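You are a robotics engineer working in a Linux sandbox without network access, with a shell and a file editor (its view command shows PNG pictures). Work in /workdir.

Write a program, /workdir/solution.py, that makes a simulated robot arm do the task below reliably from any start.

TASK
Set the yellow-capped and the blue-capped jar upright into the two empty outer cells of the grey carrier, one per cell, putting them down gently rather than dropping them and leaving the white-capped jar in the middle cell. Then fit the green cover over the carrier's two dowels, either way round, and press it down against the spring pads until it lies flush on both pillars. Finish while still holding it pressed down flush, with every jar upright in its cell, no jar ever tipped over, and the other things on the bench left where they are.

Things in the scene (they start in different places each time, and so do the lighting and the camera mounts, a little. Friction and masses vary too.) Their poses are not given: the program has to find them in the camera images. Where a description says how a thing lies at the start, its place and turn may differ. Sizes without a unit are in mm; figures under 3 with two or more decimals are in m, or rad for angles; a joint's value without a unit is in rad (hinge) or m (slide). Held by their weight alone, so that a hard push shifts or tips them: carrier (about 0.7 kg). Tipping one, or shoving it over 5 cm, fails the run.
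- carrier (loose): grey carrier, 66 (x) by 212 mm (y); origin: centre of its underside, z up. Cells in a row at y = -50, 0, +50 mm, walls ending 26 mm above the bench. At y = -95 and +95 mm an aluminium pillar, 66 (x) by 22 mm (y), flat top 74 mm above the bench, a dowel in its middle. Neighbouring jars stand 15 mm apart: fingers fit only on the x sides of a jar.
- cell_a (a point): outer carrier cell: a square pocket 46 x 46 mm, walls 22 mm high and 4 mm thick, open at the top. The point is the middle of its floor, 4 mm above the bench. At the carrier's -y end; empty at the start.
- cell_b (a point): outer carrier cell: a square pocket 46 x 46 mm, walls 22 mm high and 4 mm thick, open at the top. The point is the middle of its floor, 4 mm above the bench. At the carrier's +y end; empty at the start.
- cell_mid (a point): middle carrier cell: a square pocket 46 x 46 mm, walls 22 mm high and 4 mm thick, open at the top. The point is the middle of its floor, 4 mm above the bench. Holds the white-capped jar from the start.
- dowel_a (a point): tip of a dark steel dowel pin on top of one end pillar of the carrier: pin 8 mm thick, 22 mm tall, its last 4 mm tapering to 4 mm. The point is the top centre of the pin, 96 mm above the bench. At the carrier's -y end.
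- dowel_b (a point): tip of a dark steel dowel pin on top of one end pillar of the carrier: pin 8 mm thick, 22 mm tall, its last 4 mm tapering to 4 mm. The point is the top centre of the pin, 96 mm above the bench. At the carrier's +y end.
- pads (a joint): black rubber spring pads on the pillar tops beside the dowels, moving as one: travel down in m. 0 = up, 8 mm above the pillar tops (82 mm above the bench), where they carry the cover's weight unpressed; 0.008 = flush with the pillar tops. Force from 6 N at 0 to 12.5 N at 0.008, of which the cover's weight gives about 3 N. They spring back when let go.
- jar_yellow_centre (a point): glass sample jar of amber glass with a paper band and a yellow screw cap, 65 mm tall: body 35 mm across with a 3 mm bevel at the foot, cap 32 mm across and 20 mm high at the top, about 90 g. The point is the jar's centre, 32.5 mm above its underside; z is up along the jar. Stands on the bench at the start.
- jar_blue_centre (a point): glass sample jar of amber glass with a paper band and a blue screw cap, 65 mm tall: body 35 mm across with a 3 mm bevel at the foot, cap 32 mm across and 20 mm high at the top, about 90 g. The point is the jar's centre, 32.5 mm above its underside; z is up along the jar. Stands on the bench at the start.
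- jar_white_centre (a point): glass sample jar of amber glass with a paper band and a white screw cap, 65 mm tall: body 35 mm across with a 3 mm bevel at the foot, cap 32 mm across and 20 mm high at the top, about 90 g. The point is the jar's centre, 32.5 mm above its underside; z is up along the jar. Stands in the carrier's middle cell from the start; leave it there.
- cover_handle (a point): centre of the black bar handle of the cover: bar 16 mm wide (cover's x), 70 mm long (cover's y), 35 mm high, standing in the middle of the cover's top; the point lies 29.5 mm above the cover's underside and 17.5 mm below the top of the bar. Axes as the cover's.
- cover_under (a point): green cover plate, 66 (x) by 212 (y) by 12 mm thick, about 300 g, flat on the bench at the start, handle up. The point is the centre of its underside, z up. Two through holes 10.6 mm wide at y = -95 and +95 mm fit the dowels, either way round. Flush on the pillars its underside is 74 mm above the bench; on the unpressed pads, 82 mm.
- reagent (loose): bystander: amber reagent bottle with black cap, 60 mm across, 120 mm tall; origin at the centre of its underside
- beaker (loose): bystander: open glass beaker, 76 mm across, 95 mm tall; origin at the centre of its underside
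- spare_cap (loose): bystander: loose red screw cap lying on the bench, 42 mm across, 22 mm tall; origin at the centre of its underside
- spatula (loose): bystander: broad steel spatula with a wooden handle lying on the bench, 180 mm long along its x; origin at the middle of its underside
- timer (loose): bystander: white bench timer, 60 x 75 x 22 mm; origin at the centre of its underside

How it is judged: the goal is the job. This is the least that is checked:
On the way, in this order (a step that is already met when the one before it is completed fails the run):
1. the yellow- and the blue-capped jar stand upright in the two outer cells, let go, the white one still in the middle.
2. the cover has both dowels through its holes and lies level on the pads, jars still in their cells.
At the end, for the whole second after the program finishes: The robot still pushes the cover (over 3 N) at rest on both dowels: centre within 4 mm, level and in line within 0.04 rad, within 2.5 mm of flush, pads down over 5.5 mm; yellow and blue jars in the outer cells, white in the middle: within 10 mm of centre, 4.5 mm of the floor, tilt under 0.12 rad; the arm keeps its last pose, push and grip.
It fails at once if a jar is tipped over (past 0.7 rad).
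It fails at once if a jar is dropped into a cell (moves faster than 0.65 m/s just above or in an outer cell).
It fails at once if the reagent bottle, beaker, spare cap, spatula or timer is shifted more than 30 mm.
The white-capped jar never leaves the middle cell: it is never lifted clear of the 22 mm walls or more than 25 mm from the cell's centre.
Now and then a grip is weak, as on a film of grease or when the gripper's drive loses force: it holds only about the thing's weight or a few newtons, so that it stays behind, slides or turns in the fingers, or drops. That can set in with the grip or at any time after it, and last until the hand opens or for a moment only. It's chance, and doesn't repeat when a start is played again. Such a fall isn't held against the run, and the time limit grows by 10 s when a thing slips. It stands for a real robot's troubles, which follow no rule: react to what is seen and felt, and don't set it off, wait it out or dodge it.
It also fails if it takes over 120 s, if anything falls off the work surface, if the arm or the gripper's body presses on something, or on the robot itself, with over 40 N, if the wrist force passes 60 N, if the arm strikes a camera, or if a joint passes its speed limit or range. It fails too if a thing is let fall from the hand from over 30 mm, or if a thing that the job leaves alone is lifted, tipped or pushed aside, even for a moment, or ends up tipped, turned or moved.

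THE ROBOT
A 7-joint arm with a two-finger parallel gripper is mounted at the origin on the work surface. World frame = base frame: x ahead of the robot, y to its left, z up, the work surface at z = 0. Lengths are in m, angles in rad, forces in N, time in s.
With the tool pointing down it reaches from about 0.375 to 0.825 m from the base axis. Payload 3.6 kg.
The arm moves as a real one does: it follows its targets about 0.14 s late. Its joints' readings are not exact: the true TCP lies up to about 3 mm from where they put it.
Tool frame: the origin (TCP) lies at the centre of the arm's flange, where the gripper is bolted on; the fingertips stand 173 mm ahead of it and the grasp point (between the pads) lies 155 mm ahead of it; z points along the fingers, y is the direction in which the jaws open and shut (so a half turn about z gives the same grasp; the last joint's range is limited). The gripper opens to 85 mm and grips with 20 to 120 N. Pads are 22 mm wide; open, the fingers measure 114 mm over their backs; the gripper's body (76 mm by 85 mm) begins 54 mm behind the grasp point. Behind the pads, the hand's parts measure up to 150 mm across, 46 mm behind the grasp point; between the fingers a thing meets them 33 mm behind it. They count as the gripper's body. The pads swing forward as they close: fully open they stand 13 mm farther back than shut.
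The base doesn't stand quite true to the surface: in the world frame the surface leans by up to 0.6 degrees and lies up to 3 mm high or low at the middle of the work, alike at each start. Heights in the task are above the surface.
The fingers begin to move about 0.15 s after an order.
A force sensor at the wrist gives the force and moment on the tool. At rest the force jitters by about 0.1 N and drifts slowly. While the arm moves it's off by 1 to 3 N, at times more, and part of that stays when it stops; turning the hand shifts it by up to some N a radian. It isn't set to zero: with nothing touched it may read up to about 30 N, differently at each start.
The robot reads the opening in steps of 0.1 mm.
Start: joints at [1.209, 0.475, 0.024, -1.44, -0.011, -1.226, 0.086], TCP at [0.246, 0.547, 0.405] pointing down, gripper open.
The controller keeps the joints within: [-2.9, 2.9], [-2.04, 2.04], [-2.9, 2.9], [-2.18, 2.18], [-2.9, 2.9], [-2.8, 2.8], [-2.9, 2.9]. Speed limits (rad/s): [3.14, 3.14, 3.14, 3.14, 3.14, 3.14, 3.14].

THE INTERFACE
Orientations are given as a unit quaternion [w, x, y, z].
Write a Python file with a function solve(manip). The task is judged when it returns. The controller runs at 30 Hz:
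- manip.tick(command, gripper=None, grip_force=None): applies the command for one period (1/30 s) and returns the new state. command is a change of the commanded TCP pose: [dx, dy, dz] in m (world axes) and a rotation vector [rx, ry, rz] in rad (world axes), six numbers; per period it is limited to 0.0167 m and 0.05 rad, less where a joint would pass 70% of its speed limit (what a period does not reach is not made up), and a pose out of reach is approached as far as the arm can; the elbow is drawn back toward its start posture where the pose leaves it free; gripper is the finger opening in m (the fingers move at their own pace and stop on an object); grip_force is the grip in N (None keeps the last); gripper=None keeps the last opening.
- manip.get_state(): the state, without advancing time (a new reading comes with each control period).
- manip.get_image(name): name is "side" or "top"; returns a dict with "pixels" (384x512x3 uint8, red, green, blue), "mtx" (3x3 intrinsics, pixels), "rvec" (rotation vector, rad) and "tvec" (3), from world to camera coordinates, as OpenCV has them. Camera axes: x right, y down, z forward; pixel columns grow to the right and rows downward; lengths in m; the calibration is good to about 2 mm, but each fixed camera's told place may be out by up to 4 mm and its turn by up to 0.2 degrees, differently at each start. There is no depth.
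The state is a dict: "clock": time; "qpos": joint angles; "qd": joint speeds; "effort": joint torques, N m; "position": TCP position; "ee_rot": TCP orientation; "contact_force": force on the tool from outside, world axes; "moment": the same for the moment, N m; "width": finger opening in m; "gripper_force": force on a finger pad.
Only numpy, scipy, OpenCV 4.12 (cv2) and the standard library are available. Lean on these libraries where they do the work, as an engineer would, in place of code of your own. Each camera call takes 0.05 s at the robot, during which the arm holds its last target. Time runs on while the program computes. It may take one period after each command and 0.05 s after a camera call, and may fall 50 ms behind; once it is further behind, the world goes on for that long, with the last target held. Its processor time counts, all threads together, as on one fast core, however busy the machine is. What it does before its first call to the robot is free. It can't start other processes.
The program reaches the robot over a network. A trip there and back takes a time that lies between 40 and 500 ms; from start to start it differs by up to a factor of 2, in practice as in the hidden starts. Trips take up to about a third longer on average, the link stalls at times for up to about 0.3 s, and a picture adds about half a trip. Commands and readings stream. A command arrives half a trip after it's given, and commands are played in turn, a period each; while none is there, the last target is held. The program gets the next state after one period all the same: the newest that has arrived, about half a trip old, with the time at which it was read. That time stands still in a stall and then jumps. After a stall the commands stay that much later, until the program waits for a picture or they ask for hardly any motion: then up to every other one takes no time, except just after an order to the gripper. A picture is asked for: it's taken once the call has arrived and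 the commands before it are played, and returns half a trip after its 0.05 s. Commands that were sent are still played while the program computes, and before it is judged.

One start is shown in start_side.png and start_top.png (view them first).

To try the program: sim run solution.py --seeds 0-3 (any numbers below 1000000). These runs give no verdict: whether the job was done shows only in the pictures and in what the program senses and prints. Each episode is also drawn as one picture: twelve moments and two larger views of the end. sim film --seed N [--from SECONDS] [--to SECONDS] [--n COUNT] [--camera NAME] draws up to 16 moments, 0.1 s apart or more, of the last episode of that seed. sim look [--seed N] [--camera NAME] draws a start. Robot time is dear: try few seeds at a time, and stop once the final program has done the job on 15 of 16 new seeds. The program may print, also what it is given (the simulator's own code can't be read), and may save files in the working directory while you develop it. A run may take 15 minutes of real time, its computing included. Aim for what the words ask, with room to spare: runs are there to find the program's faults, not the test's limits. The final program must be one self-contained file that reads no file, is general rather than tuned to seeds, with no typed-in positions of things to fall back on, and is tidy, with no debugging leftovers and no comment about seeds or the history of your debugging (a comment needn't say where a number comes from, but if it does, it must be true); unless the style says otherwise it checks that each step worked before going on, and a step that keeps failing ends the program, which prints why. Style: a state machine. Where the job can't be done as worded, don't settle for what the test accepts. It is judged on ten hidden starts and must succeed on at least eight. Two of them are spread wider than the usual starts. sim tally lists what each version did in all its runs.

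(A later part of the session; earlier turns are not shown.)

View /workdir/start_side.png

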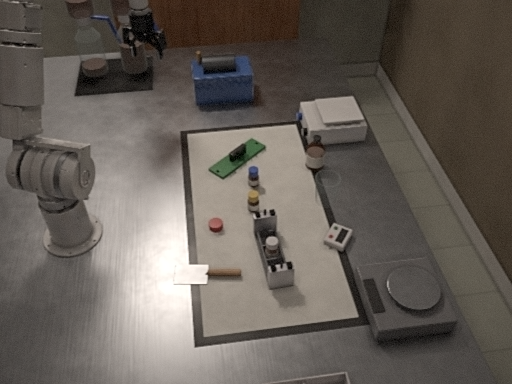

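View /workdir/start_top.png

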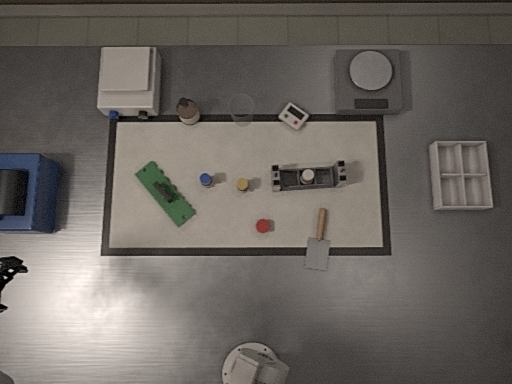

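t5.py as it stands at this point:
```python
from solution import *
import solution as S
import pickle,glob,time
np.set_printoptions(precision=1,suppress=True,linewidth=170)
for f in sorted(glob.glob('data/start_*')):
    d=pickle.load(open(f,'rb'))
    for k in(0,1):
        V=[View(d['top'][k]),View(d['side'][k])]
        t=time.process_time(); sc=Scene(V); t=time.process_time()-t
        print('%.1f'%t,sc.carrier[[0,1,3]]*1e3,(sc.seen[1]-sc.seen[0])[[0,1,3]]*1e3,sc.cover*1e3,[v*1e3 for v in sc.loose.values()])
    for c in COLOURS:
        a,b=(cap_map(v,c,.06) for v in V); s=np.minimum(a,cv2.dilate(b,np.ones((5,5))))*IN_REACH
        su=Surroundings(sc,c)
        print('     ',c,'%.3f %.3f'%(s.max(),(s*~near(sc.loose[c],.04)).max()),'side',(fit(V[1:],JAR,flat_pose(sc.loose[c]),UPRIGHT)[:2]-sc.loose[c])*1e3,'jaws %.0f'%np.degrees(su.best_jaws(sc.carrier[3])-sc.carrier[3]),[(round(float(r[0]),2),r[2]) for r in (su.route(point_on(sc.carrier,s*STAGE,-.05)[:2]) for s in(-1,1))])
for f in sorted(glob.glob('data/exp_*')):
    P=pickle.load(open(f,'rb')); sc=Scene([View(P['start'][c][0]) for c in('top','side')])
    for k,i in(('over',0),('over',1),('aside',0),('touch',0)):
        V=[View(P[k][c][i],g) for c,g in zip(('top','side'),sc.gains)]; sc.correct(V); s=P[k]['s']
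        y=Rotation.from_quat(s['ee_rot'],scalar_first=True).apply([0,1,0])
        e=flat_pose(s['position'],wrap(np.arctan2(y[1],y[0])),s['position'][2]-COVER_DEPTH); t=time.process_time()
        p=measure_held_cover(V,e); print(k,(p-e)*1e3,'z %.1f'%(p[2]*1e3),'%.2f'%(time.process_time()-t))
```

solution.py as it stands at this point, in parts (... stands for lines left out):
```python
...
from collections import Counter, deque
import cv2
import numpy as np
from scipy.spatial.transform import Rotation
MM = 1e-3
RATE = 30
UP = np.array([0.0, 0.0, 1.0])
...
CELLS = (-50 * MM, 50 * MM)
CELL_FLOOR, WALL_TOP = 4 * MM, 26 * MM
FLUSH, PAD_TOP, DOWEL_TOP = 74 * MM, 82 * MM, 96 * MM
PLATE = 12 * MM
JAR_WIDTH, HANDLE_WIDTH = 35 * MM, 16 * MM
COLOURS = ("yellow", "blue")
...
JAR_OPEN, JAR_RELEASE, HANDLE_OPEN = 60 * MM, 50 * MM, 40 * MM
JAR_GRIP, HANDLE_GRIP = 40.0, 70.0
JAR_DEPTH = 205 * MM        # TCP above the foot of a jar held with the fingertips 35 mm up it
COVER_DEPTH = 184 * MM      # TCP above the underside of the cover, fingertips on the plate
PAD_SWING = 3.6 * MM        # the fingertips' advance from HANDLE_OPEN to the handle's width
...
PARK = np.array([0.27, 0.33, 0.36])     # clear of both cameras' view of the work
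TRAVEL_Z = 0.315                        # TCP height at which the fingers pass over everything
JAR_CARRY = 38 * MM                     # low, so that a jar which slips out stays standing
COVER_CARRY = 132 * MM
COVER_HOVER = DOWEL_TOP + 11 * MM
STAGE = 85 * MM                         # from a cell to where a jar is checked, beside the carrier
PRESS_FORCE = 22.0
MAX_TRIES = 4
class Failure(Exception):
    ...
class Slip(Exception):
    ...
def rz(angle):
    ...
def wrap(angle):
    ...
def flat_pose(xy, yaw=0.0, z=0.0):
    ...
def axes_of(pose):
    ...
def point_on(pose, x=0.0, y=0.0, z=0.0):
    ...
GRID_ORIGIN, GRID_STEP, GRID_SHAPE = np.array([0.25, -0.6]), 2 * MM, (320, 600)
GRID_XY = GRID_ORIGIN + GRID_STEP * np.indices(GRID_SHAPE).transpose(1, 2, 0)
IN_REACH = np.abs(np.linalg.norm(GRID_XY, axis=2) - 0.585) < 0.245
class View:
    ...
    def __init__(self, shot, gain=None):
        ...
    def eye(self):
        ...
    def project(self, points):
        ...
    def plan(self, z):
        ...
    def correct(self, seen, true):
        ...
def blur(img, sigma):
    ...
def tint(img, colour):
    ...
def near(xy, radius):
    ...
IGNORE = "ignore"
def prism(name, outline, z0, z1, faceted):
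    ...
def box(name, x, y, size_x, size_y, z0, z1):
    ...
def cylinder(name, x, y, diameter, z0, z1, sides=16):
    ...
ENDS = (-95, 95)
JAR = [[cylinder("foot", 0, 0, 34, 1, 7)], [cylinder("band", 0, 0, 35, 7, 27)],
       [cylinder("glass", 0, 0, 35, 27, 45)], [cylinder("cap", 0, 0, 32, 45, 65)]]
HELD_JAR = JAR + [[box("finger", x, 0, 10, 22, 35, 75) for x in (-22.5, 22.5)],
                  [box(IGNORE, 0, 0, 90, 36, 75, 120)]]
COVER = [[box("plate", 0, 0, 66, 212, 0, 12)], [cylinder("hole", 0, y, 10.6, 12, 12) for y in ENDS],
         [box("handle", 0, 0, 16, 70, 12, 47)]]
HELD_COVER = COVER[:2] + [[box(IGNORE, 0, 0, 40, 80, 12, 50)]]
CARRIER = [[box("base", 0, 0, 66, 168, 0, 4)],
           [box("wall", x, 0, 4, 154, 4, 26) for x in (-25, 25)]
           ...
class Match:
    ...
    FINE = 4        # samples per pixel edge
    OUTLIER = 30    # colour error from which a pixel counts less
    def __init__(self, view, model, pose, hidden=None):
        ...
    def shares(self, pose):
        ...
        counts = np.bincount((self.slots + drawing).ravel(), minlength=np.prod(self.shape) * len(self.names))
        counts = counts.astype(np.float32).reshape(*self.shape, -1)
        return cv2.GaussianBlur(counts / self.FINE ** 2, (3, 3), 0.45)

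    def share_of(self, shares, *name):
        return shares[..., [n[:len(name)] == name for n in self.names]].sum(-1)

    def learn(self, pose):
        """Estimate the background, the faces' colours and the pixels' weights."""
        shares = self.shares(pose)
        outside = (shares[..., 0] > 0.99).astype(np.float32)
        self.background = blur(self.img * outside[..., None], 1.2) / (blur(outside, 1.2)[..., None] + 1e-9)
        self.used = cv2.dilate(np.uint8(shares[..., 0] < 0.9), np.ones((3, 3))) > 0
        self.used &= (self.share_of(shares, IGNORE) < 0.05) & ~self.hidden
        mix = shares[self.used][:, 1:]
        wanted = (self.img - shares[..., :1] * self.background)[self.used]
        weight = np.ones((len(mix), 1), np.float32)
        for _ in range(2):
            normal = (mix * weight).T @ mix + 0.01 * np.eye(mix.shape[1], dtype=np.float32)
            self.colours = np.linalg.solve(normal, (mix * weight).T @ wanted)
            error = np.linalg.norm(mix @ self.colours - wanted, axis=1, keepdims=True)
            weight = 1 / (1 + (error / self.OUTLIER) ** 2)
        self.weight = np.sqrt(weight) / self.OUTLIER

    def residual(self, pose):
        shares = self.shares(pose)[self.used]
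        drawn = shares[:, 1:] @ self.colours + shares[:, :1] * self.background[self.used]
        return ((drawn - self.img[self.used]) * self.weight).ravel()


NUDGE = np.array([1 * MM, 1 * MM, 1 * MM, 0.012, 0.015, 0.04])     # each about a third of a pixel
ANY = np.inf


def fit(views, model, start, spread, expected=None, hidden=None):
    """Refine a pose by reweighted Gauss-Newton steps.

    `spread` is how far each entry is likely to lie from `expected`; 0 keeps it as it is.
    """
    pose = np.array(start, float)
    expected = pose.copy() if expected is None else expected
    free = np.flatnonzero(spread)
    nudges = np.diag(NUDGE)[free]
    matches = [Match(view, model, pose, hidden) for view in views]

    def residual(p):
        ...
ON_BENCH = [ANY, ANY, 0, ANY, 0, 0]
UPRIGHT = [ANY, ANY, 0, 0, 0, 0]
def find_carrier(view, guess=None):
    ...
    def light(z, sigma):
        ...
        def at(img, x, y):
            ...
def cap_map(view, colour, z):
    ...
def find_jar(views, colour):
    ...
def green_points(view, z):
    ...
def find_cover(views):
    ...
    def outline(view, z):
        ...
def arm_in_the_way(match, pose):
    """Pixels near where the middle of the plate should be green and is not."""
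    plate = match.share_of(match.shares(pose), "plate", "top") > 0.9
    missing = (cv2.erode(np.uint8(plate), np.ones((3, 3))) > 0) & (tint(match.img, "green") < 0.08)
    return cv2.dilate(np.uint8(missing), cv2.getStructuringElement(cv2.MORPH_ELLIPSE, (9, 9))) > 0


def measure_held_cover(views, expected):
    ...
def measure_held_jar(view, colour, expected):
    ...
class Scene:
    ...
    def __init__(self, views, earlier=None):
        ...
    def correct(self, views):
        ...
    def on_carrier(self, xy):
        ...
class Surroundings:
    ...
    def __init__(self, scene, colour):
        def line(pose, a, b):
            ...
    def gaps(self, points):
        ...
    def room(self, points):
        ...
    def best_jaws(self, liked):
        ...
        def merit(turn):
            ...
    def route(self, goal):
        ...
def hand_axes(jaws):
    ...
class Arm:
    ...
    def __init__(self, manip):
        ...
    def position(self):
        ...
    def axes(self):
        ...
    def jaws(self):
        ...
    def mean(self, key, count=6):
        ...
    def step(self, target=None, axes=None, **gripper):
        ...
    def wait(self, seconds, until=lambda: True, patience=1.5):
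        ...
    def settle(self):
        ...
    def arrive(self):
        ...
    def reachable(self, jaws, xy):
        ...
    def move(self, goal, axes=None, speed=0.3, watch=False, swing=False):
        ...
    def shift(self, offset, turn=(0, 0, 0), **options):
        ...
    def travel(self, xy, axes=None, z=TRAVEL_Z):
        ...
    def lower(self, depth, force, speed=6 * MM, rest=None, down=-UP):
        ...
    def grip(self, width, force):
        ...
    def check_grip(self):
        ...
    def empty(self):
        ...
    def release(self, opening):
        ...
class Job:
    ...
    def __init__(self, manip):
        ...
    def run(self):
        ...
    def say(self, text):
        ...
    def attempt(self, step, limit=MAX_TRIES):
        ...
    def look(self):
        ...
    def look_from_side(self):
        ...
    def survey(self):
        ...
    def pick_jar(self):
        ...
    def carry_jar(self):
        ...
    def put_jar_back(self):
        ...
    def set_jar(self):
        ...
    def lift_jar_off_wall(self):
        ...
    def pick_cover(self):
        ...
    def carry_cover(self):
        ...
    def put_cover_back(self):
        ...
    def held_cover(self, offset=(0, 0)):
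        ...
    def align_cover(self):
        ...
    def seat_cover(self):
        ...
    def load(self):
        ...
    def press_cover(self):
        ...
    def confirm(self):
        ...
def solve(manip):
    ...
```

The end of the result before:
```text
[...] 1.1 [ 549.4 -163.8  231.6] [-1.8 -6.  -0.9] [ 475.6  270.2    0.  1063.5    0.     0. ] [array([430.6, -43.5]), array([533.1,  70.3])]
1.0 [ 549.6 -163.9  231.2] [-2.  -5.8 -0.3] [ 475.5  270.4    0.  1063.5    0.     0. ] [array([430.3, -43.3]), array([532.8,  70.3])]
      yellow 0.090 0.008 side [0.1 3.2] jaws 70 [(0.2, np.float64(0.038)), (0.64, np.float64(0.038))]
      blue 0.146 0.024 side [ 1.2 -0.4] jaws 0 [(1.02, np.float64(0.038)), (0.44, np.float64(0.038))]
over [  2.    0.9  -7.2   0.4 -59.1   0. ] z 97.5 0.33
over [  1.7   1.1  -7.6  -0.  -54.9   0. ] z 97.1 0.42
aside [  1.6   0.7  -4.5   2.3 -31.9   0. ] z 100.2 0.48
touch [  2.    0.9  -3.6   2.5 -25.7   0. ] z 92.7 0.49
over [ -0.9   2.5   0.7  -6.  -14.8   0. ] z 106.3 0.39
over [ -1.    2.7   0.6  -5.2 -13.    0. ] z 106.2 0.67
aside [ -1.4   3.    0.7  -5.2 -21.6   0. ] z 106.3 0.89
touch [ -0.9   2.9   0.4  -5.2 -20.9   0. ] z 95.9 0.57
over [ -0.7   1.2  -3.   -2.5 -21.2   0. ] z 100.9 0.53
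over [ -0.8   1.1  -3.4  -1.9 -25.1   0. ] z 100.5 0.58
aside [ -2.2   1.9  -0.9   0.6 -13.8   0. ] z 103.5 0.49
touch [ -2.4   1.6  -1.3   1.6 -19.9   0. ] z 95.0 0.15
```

```bash
cd /workdir; cat > show.py <<'E'
from solution import *
def tile(v,model,p,hidden=None,size=(96,96),centre=None):
    m=Match(v,model,p,hidden); m.learn(p); sh=m.shares(p)
    pa=sh[...,1:]@m.colours+sh[...,:1]*m.background
    out=[]
    c=tuple(float(x) for x in np.round(v.project(p[:3] if centre is None else centre)-m.low))
    for im in (m.img,np.where(m.used[...,None],pa,m.img*[1,.6,1]),128+2*(pa-m.img)*m.used[...,None]):
        out.append(cv2.getRectSubPix(np.float32(im),size,c))
    return np.hstack(out)
def save(rows,f=3,name='pics/a.png'):
    cv2.imwrite(name,cv2.resize(np.clip(np.vstack(rows)*1.2,0,255).astype(np.uint8),None,fx=f,fy=f,interpolation=cv2.INTER_CUBIC)[...,::-1])
E
cat > t6.py <<'E'
from show import *
import pickle,glob
rows=[]
for f in sorted(glob.glob('data/exp_*')):
    P=pickle.load(open(f,'rb')); V0=[View(P['start'][c][0]) for c in('top','side')]; sc=Scene(V0)
    k='over'
    V=[View(P[k][c][0],g) for c,g in zip(('top','side'),sc.gains)]; sc.correct(V); s=P[k]['s']
    y=Rotation.from_quat(s['ee_rot'],scalar_first=True).apply([0,1,0])
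    e=flat_pose(s['position'],wrap(np.arctan2(y[1],y[0])),s['position'][2]-COVER_DEPTH)
    p=measure_held_cover(V,e)
    rows.append(np.hstack([tile(v,HELD_COVER,p,arm_in_the_way,(80,80),point_on(p,y=-.04)) for v in V]))
    rows.append(np.hstack([tile(v,CARRIER,sc.carrier,None,(80,80),point_on(sc.carrier,y=-.02,z=.05)) for v in V0]))
save(rows,4)
E
python3 t6.py
```

View /workdir/pics/a.png

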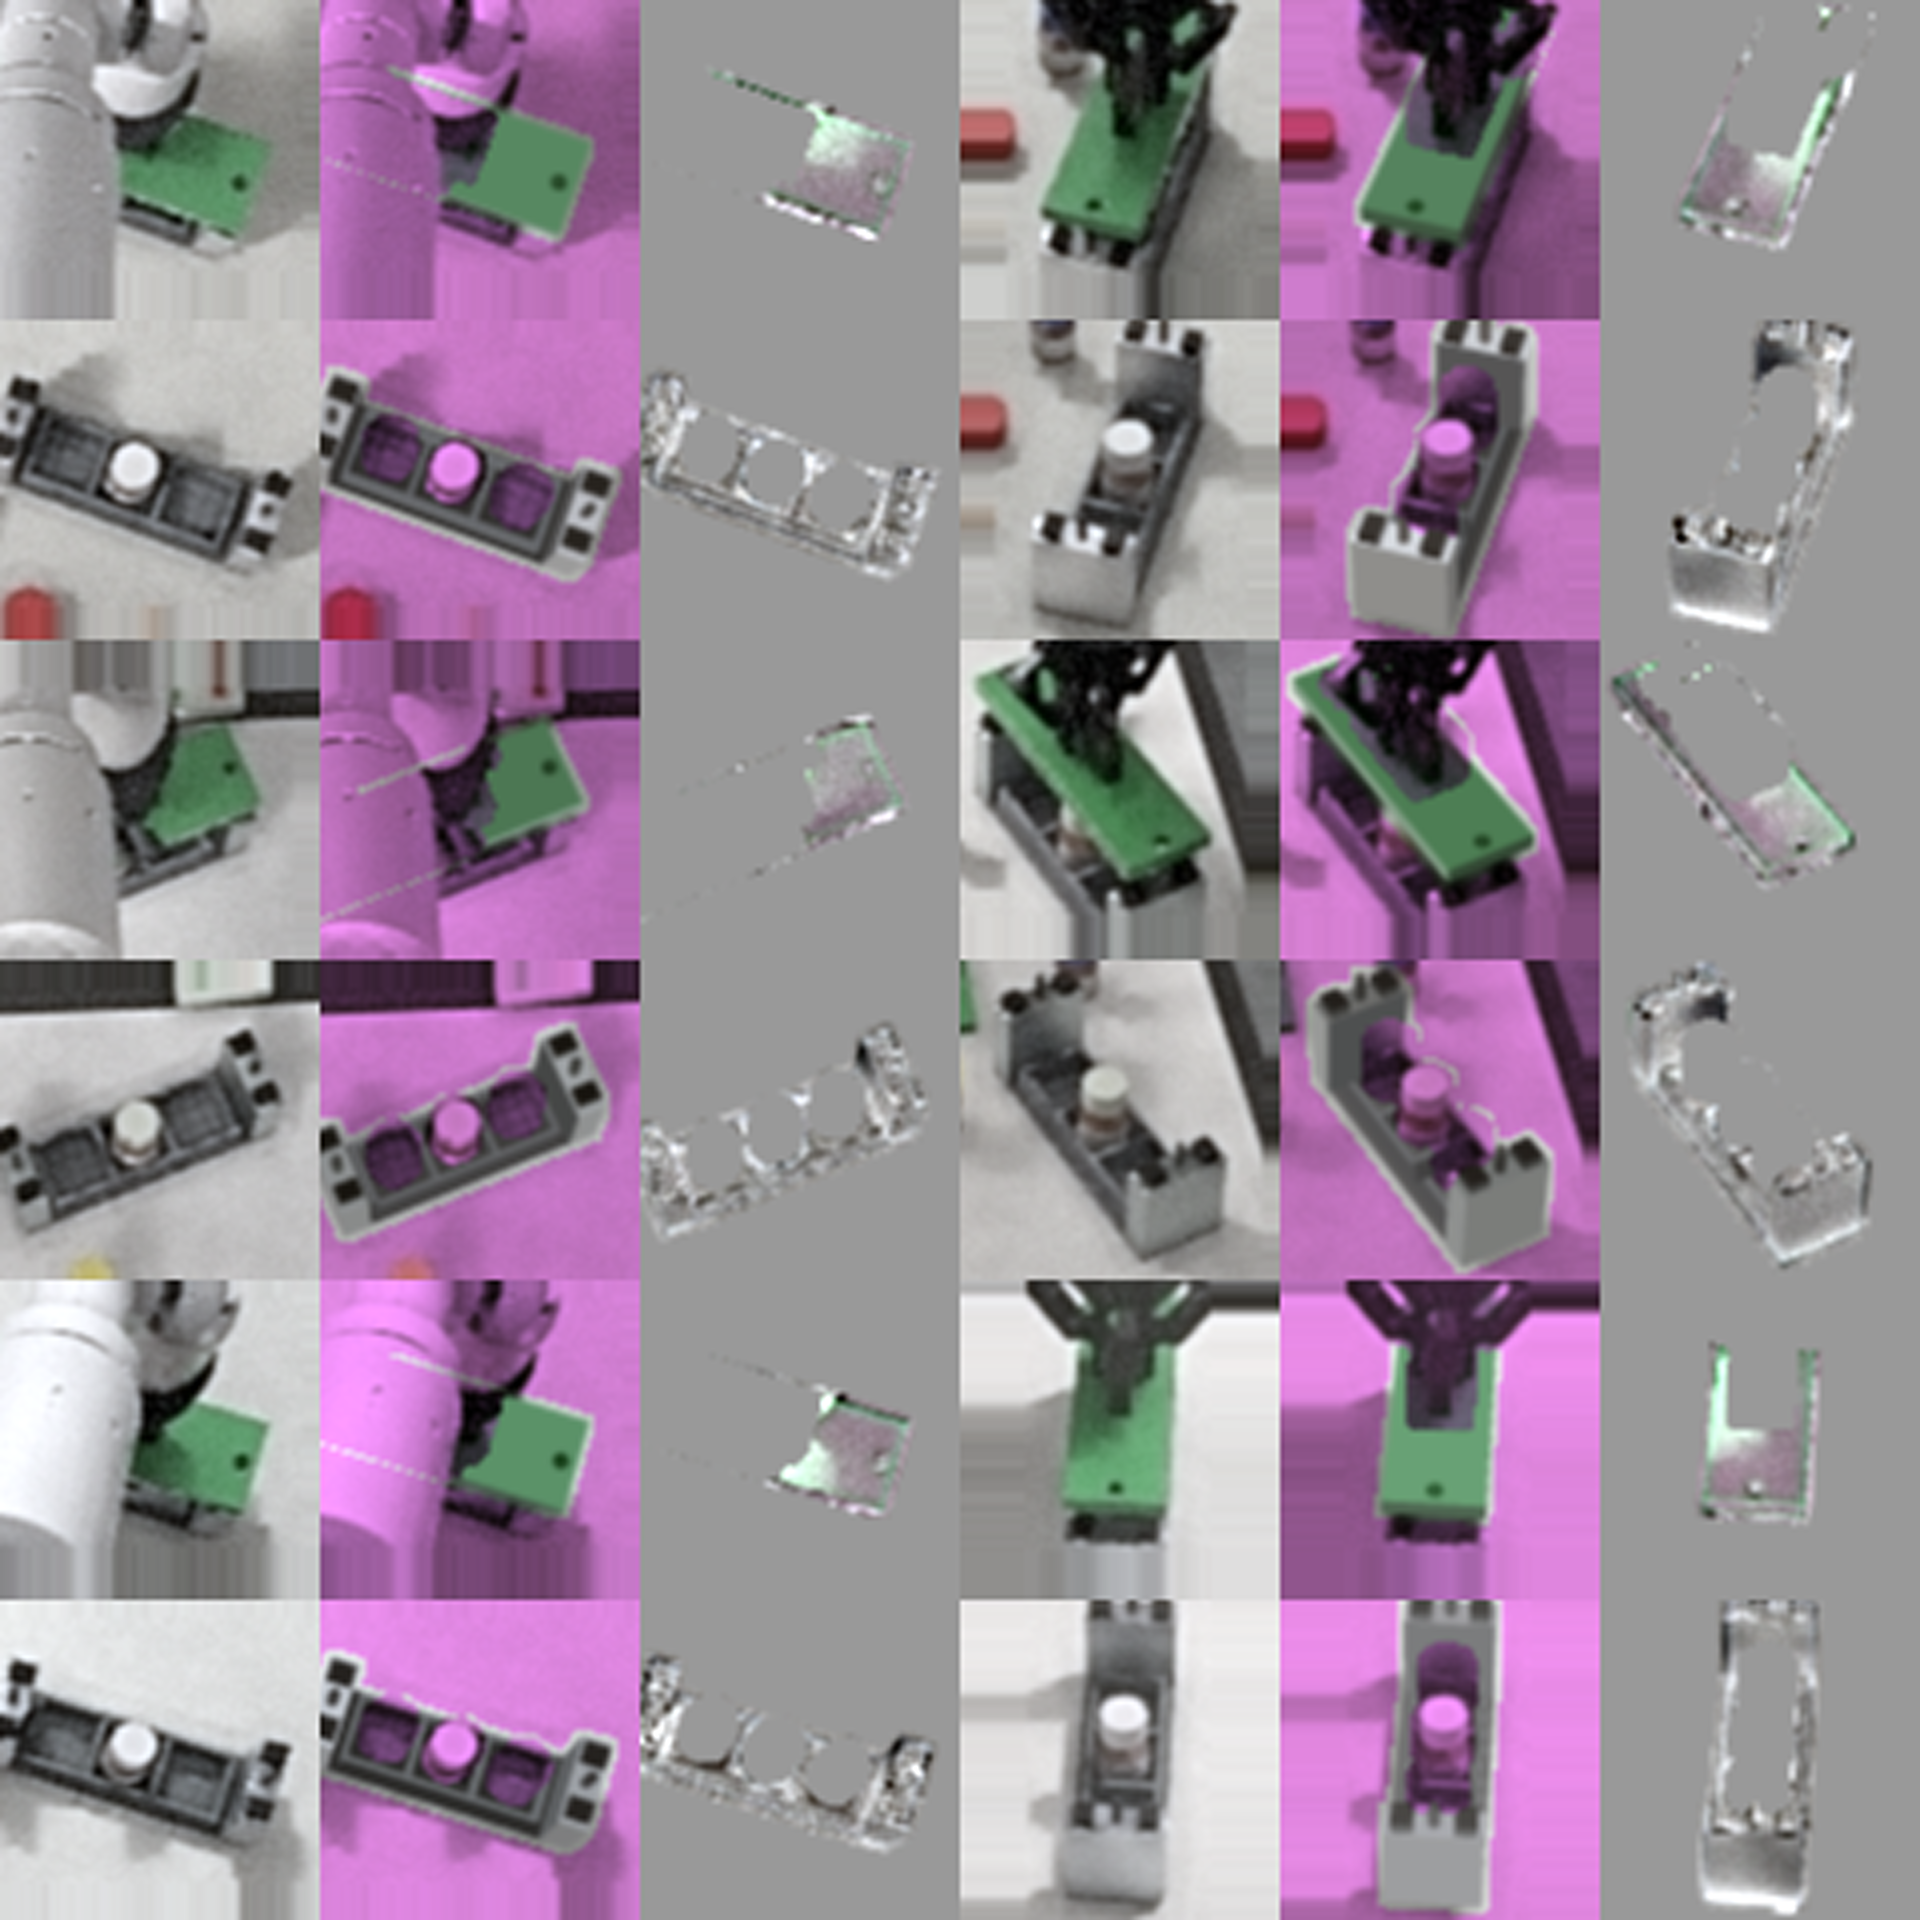

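```bash
cd /workdir; python3 - <<'E'
s=open('solution.py').read()
a=s.index('    def learn(self, pose):'); b=s.index('NUDGE = ')
s=s[:a]+'''    def learn(self, pose):
        """Estimate the faces' colours and the pixels' weights.

        Shading varies over the background and the larger faces, so their colour is taken
        from the nearest pixels that show nothing else.
        """
        shares = self.shares(pose)
        self.used = cv2.dilate(np.uint8(shares[..., 0] < 0.9), np.ones((3, 3))) > 0
        self.used &= (self.share_of(shares, IGNORE) < 0.05) & ~self.hidden
        mix, seen = shares[self.used], self.img[self.used]
        self.colours = np.zeros((*mix.shape, 3), np.float32)
        pure = shares > 0.97
        large = pure.sum(axis=(0, 1)) > 25
        for k in np.flatnonzero(large):
            own = np.float32(pure[..., k])[..., None]
            local = blur(np.dstack([self.img * own, own]), 1.5)[self.used]
            self.colours[:, k] = (local[:, :3] + 1e-4 * self.img[pure[..., k]].mean(0)) / (local[:, 3:] + 1e-4)
        wanted, small = seen - np.einsum("pk,pkc->pc", mix, self.colours), mix[:, ~large]
        weight = np.ones((len(mix), 1), np.float32)
        for _ in range(2):
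            normal = (small * weight).T @ small + 0.01 * np.eye(small.shape[1], dtype=np.float32)
            plain = np.linalg.solve(normal, (small * weight).T @ wanted)
            error = np.linalg.norm(small @ plain - wanted, axis=1, keepdims=True)
            weight = 1 / (1 + (error / self.OUTLIER) ** 2)
        self.colours[:, ~large] = plain
        self.weight = np.sqrt(weight) / self.OUTLIER

    def residual(self, pose):
        drawn = (self.shares(pose)[self.used][:, None] @ self.colours)[:, 0]
        return ((drawn - self.img[self.used]) * self.weight).ravel()


'''+s[b:]
s=s.replace("cv2.MORPH_ELLIPSE, (9, 9)","cv2.MORPH_ELLIPSE, (13, 13)")
open('solution.py','w').write(s)
s=open('show.py').read()
s=s.replace("pa=sh[...,1:]@m.colours+sh[...,:1]*m.background","pa=m.img.copy(); pa[m.used]=(sh[m.used][:,None]@m.colours)[:,0]")
open('show.py','w').write(s)
E
cat > t7.py <<'E'
from solution import *
import solution as S
import pickle,glob,time
np.set_printoptions(precision=2,suppress=True,linewidth=170)
# apparent sizes: cost against model dimensions
D=[]
for f in sorted(glob.glob('data/start_*')):
    d=pickle.load(open(f,'rb')); V=[View(d['top'][0]),View(d['side'][0])]; sc=Scene(V); D.append((V,sc))
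    c=[fit([v],COVER,sc.cover,ON_BENCH) for v in V]
    print((sc.seen[1]-sc.seen[0])[[0,1,3]]*1e3,'cover side-top',(c[1]-c[0])[[0,1,3]]*1e3, 'car6',(fit(V,CARRIER,sc.carrier,[ANY]*6)-sc.carrier)*1e3)
def cost(model,which):
    out=[]
    for i in(0,1):
        t=0
        for V,sc in D:
            p=fit([V[i]],model,getattr(sc,which),ON_BENCH); m=Match(V[i],model,p); m.learn(p); t+=np.sum(-2*np.log(m.weight*30))
        out.append(round(float(t/10),1))
    return out
for d in(0,.7,1.4,2.1):
    print('plate',d,cost([[box("plate",0,0,66-d,212-d,0,12)]]+COVER[1:],'cover'))
for px,sx,sy in((21,14,18),(21,13,17),(21,12,16),(20,14,18),(22,14,18),(21,14,16),(21,12,18),(21,16,16)):
    print('pad',px,sx,sy,cost(CARRIER[:3]+[[box("pad", x, y, sx, sy, 74, 82) for x in (-px, px) for y in ENDS]+CARRIER[3][4:]],'carrier'))
E
OMP_NUM_THREADS=1 python3 t7.py;OMP_NUM_THREADS=1 python3 t5.py | tail -12
```

```text
[  3.93 -13.9   -6.44] cover side-top [-1.45  1.29  2.26] car6 [ 0.48 -0.08 -0.5  -1.34 -5.15 -7.5 ]
[-4.96 -2.26 -1.69] cover side-top [-0.18 -0.01 -2.92] car6 [-0.16 -0.17 -0.08 -0.32 -3.88 -0.6 ]
[-0.68  1.57  0.39] cover side-top [-0.48 -0.67  0.58] car6 [-0.07 -0.38  0.37 -0.7  -8.4  -2.75]
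[-0.07 -1.52 -4.95] cover side-top [-1.28 -2.93 -2.25] car6 [ -0.22  -0.72   0.25  -2.44 -12.83   7.19]
[ 0.33 -0.12 -0.89] cover side-top [-2.4  -0.36  1.6 ] car6 [  0.12  -0.89  -0.41  -1.57 -14.39  -6.81]
[ 2.03 -0.01  2.45] cover side-top [-0.42  1.09 -1.11] car6 [  0.23  -0.53  -0.09  -1.41  -7.48 -10.43]
[ 3.11  1.44 -0.54] cover side-top [ 3.24 -1.16 -2.55] car6 [ 0.04 -0.39  0.36 -1.1  -6.99 -2.28]
[-8.61  1.11  1.8 ] cover side-top [-1.16 -0.48  3.25] car6 [-0.04 -0.05 -0.05 -0.21 -1.98  1.52]
[-2.92  0.38 -5.94] cover side-top [-1.53  1.62  1.21] car6 [-0.26 -0.47  0.21 -1.22 -8.79  0.77]
[-1.99 -5.99 -1.33] cover side-top [ 0.89 -4.61  1.93] car6 [  0.14  -0.72  -0.14  -2.65 -14.46  -2.41]
plate 0 [322.4, 337.1]
plate 0.7 [319.3, 319.3]
plate 1.4 [324.8, 297.4]
plate 2.1 [336.7, 283.5]
pad 21 14 18 [619.7, 547.1]
pad 21 13 17 [621.0, 523.2]
pad 21 12 16 [634.7, 514.9]
pad 20 14 18 [656.5, 562.1]
pad 22 14 18 [651.1, 569.4]
pad 21 14 16 [628.9, 538.7]
pad 21 12 18 [627.2, 522.7]
pad 21 16 16 [646.0, 578.9]
over [  2.    1.5  -2.    0.  -15.6   0. ] z 102.7 0.98
over [  1.8   1.3  -2.4   0.6 -20.9   0. ] z 102.4 1.38
aside [ 1.7  1.6 -1.5  2.6 -7.4  0. ] z 103.3 1.48
touch [ 1.6  1.1 -0.5  1.8 -5.5  0. ] z 95.7 0.95
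over [ -1.    2.6  -0.2  -5.1 -14.1   0. ] z 105.4 0.95
over [ -1.    2.9  -0.5  -5.5 -13.    0. ] z 105.1 0.65
aside [ -1.6   2.9   0.1  -5.6 -21.4   0. ] z 105.7 1.16
touch [ -1.4   2.8   0.   -4.3 -19.8   0. ] z 95.4 0.48
over [ -0.2   1.4  -1.6  -3.1 -17.6   0. ] z 102.3 0.89
over [ -0.2   1.3  -1.6  -3.3 -16.8   0. ] z 102.3 0.93
aside [-2.   2.   1.8  0.2  5.8  0. ] z 106.3 0.80
touch [-2.1  1.8  1.7  0.5  2.2  0. ] z 98.1 0.40
```

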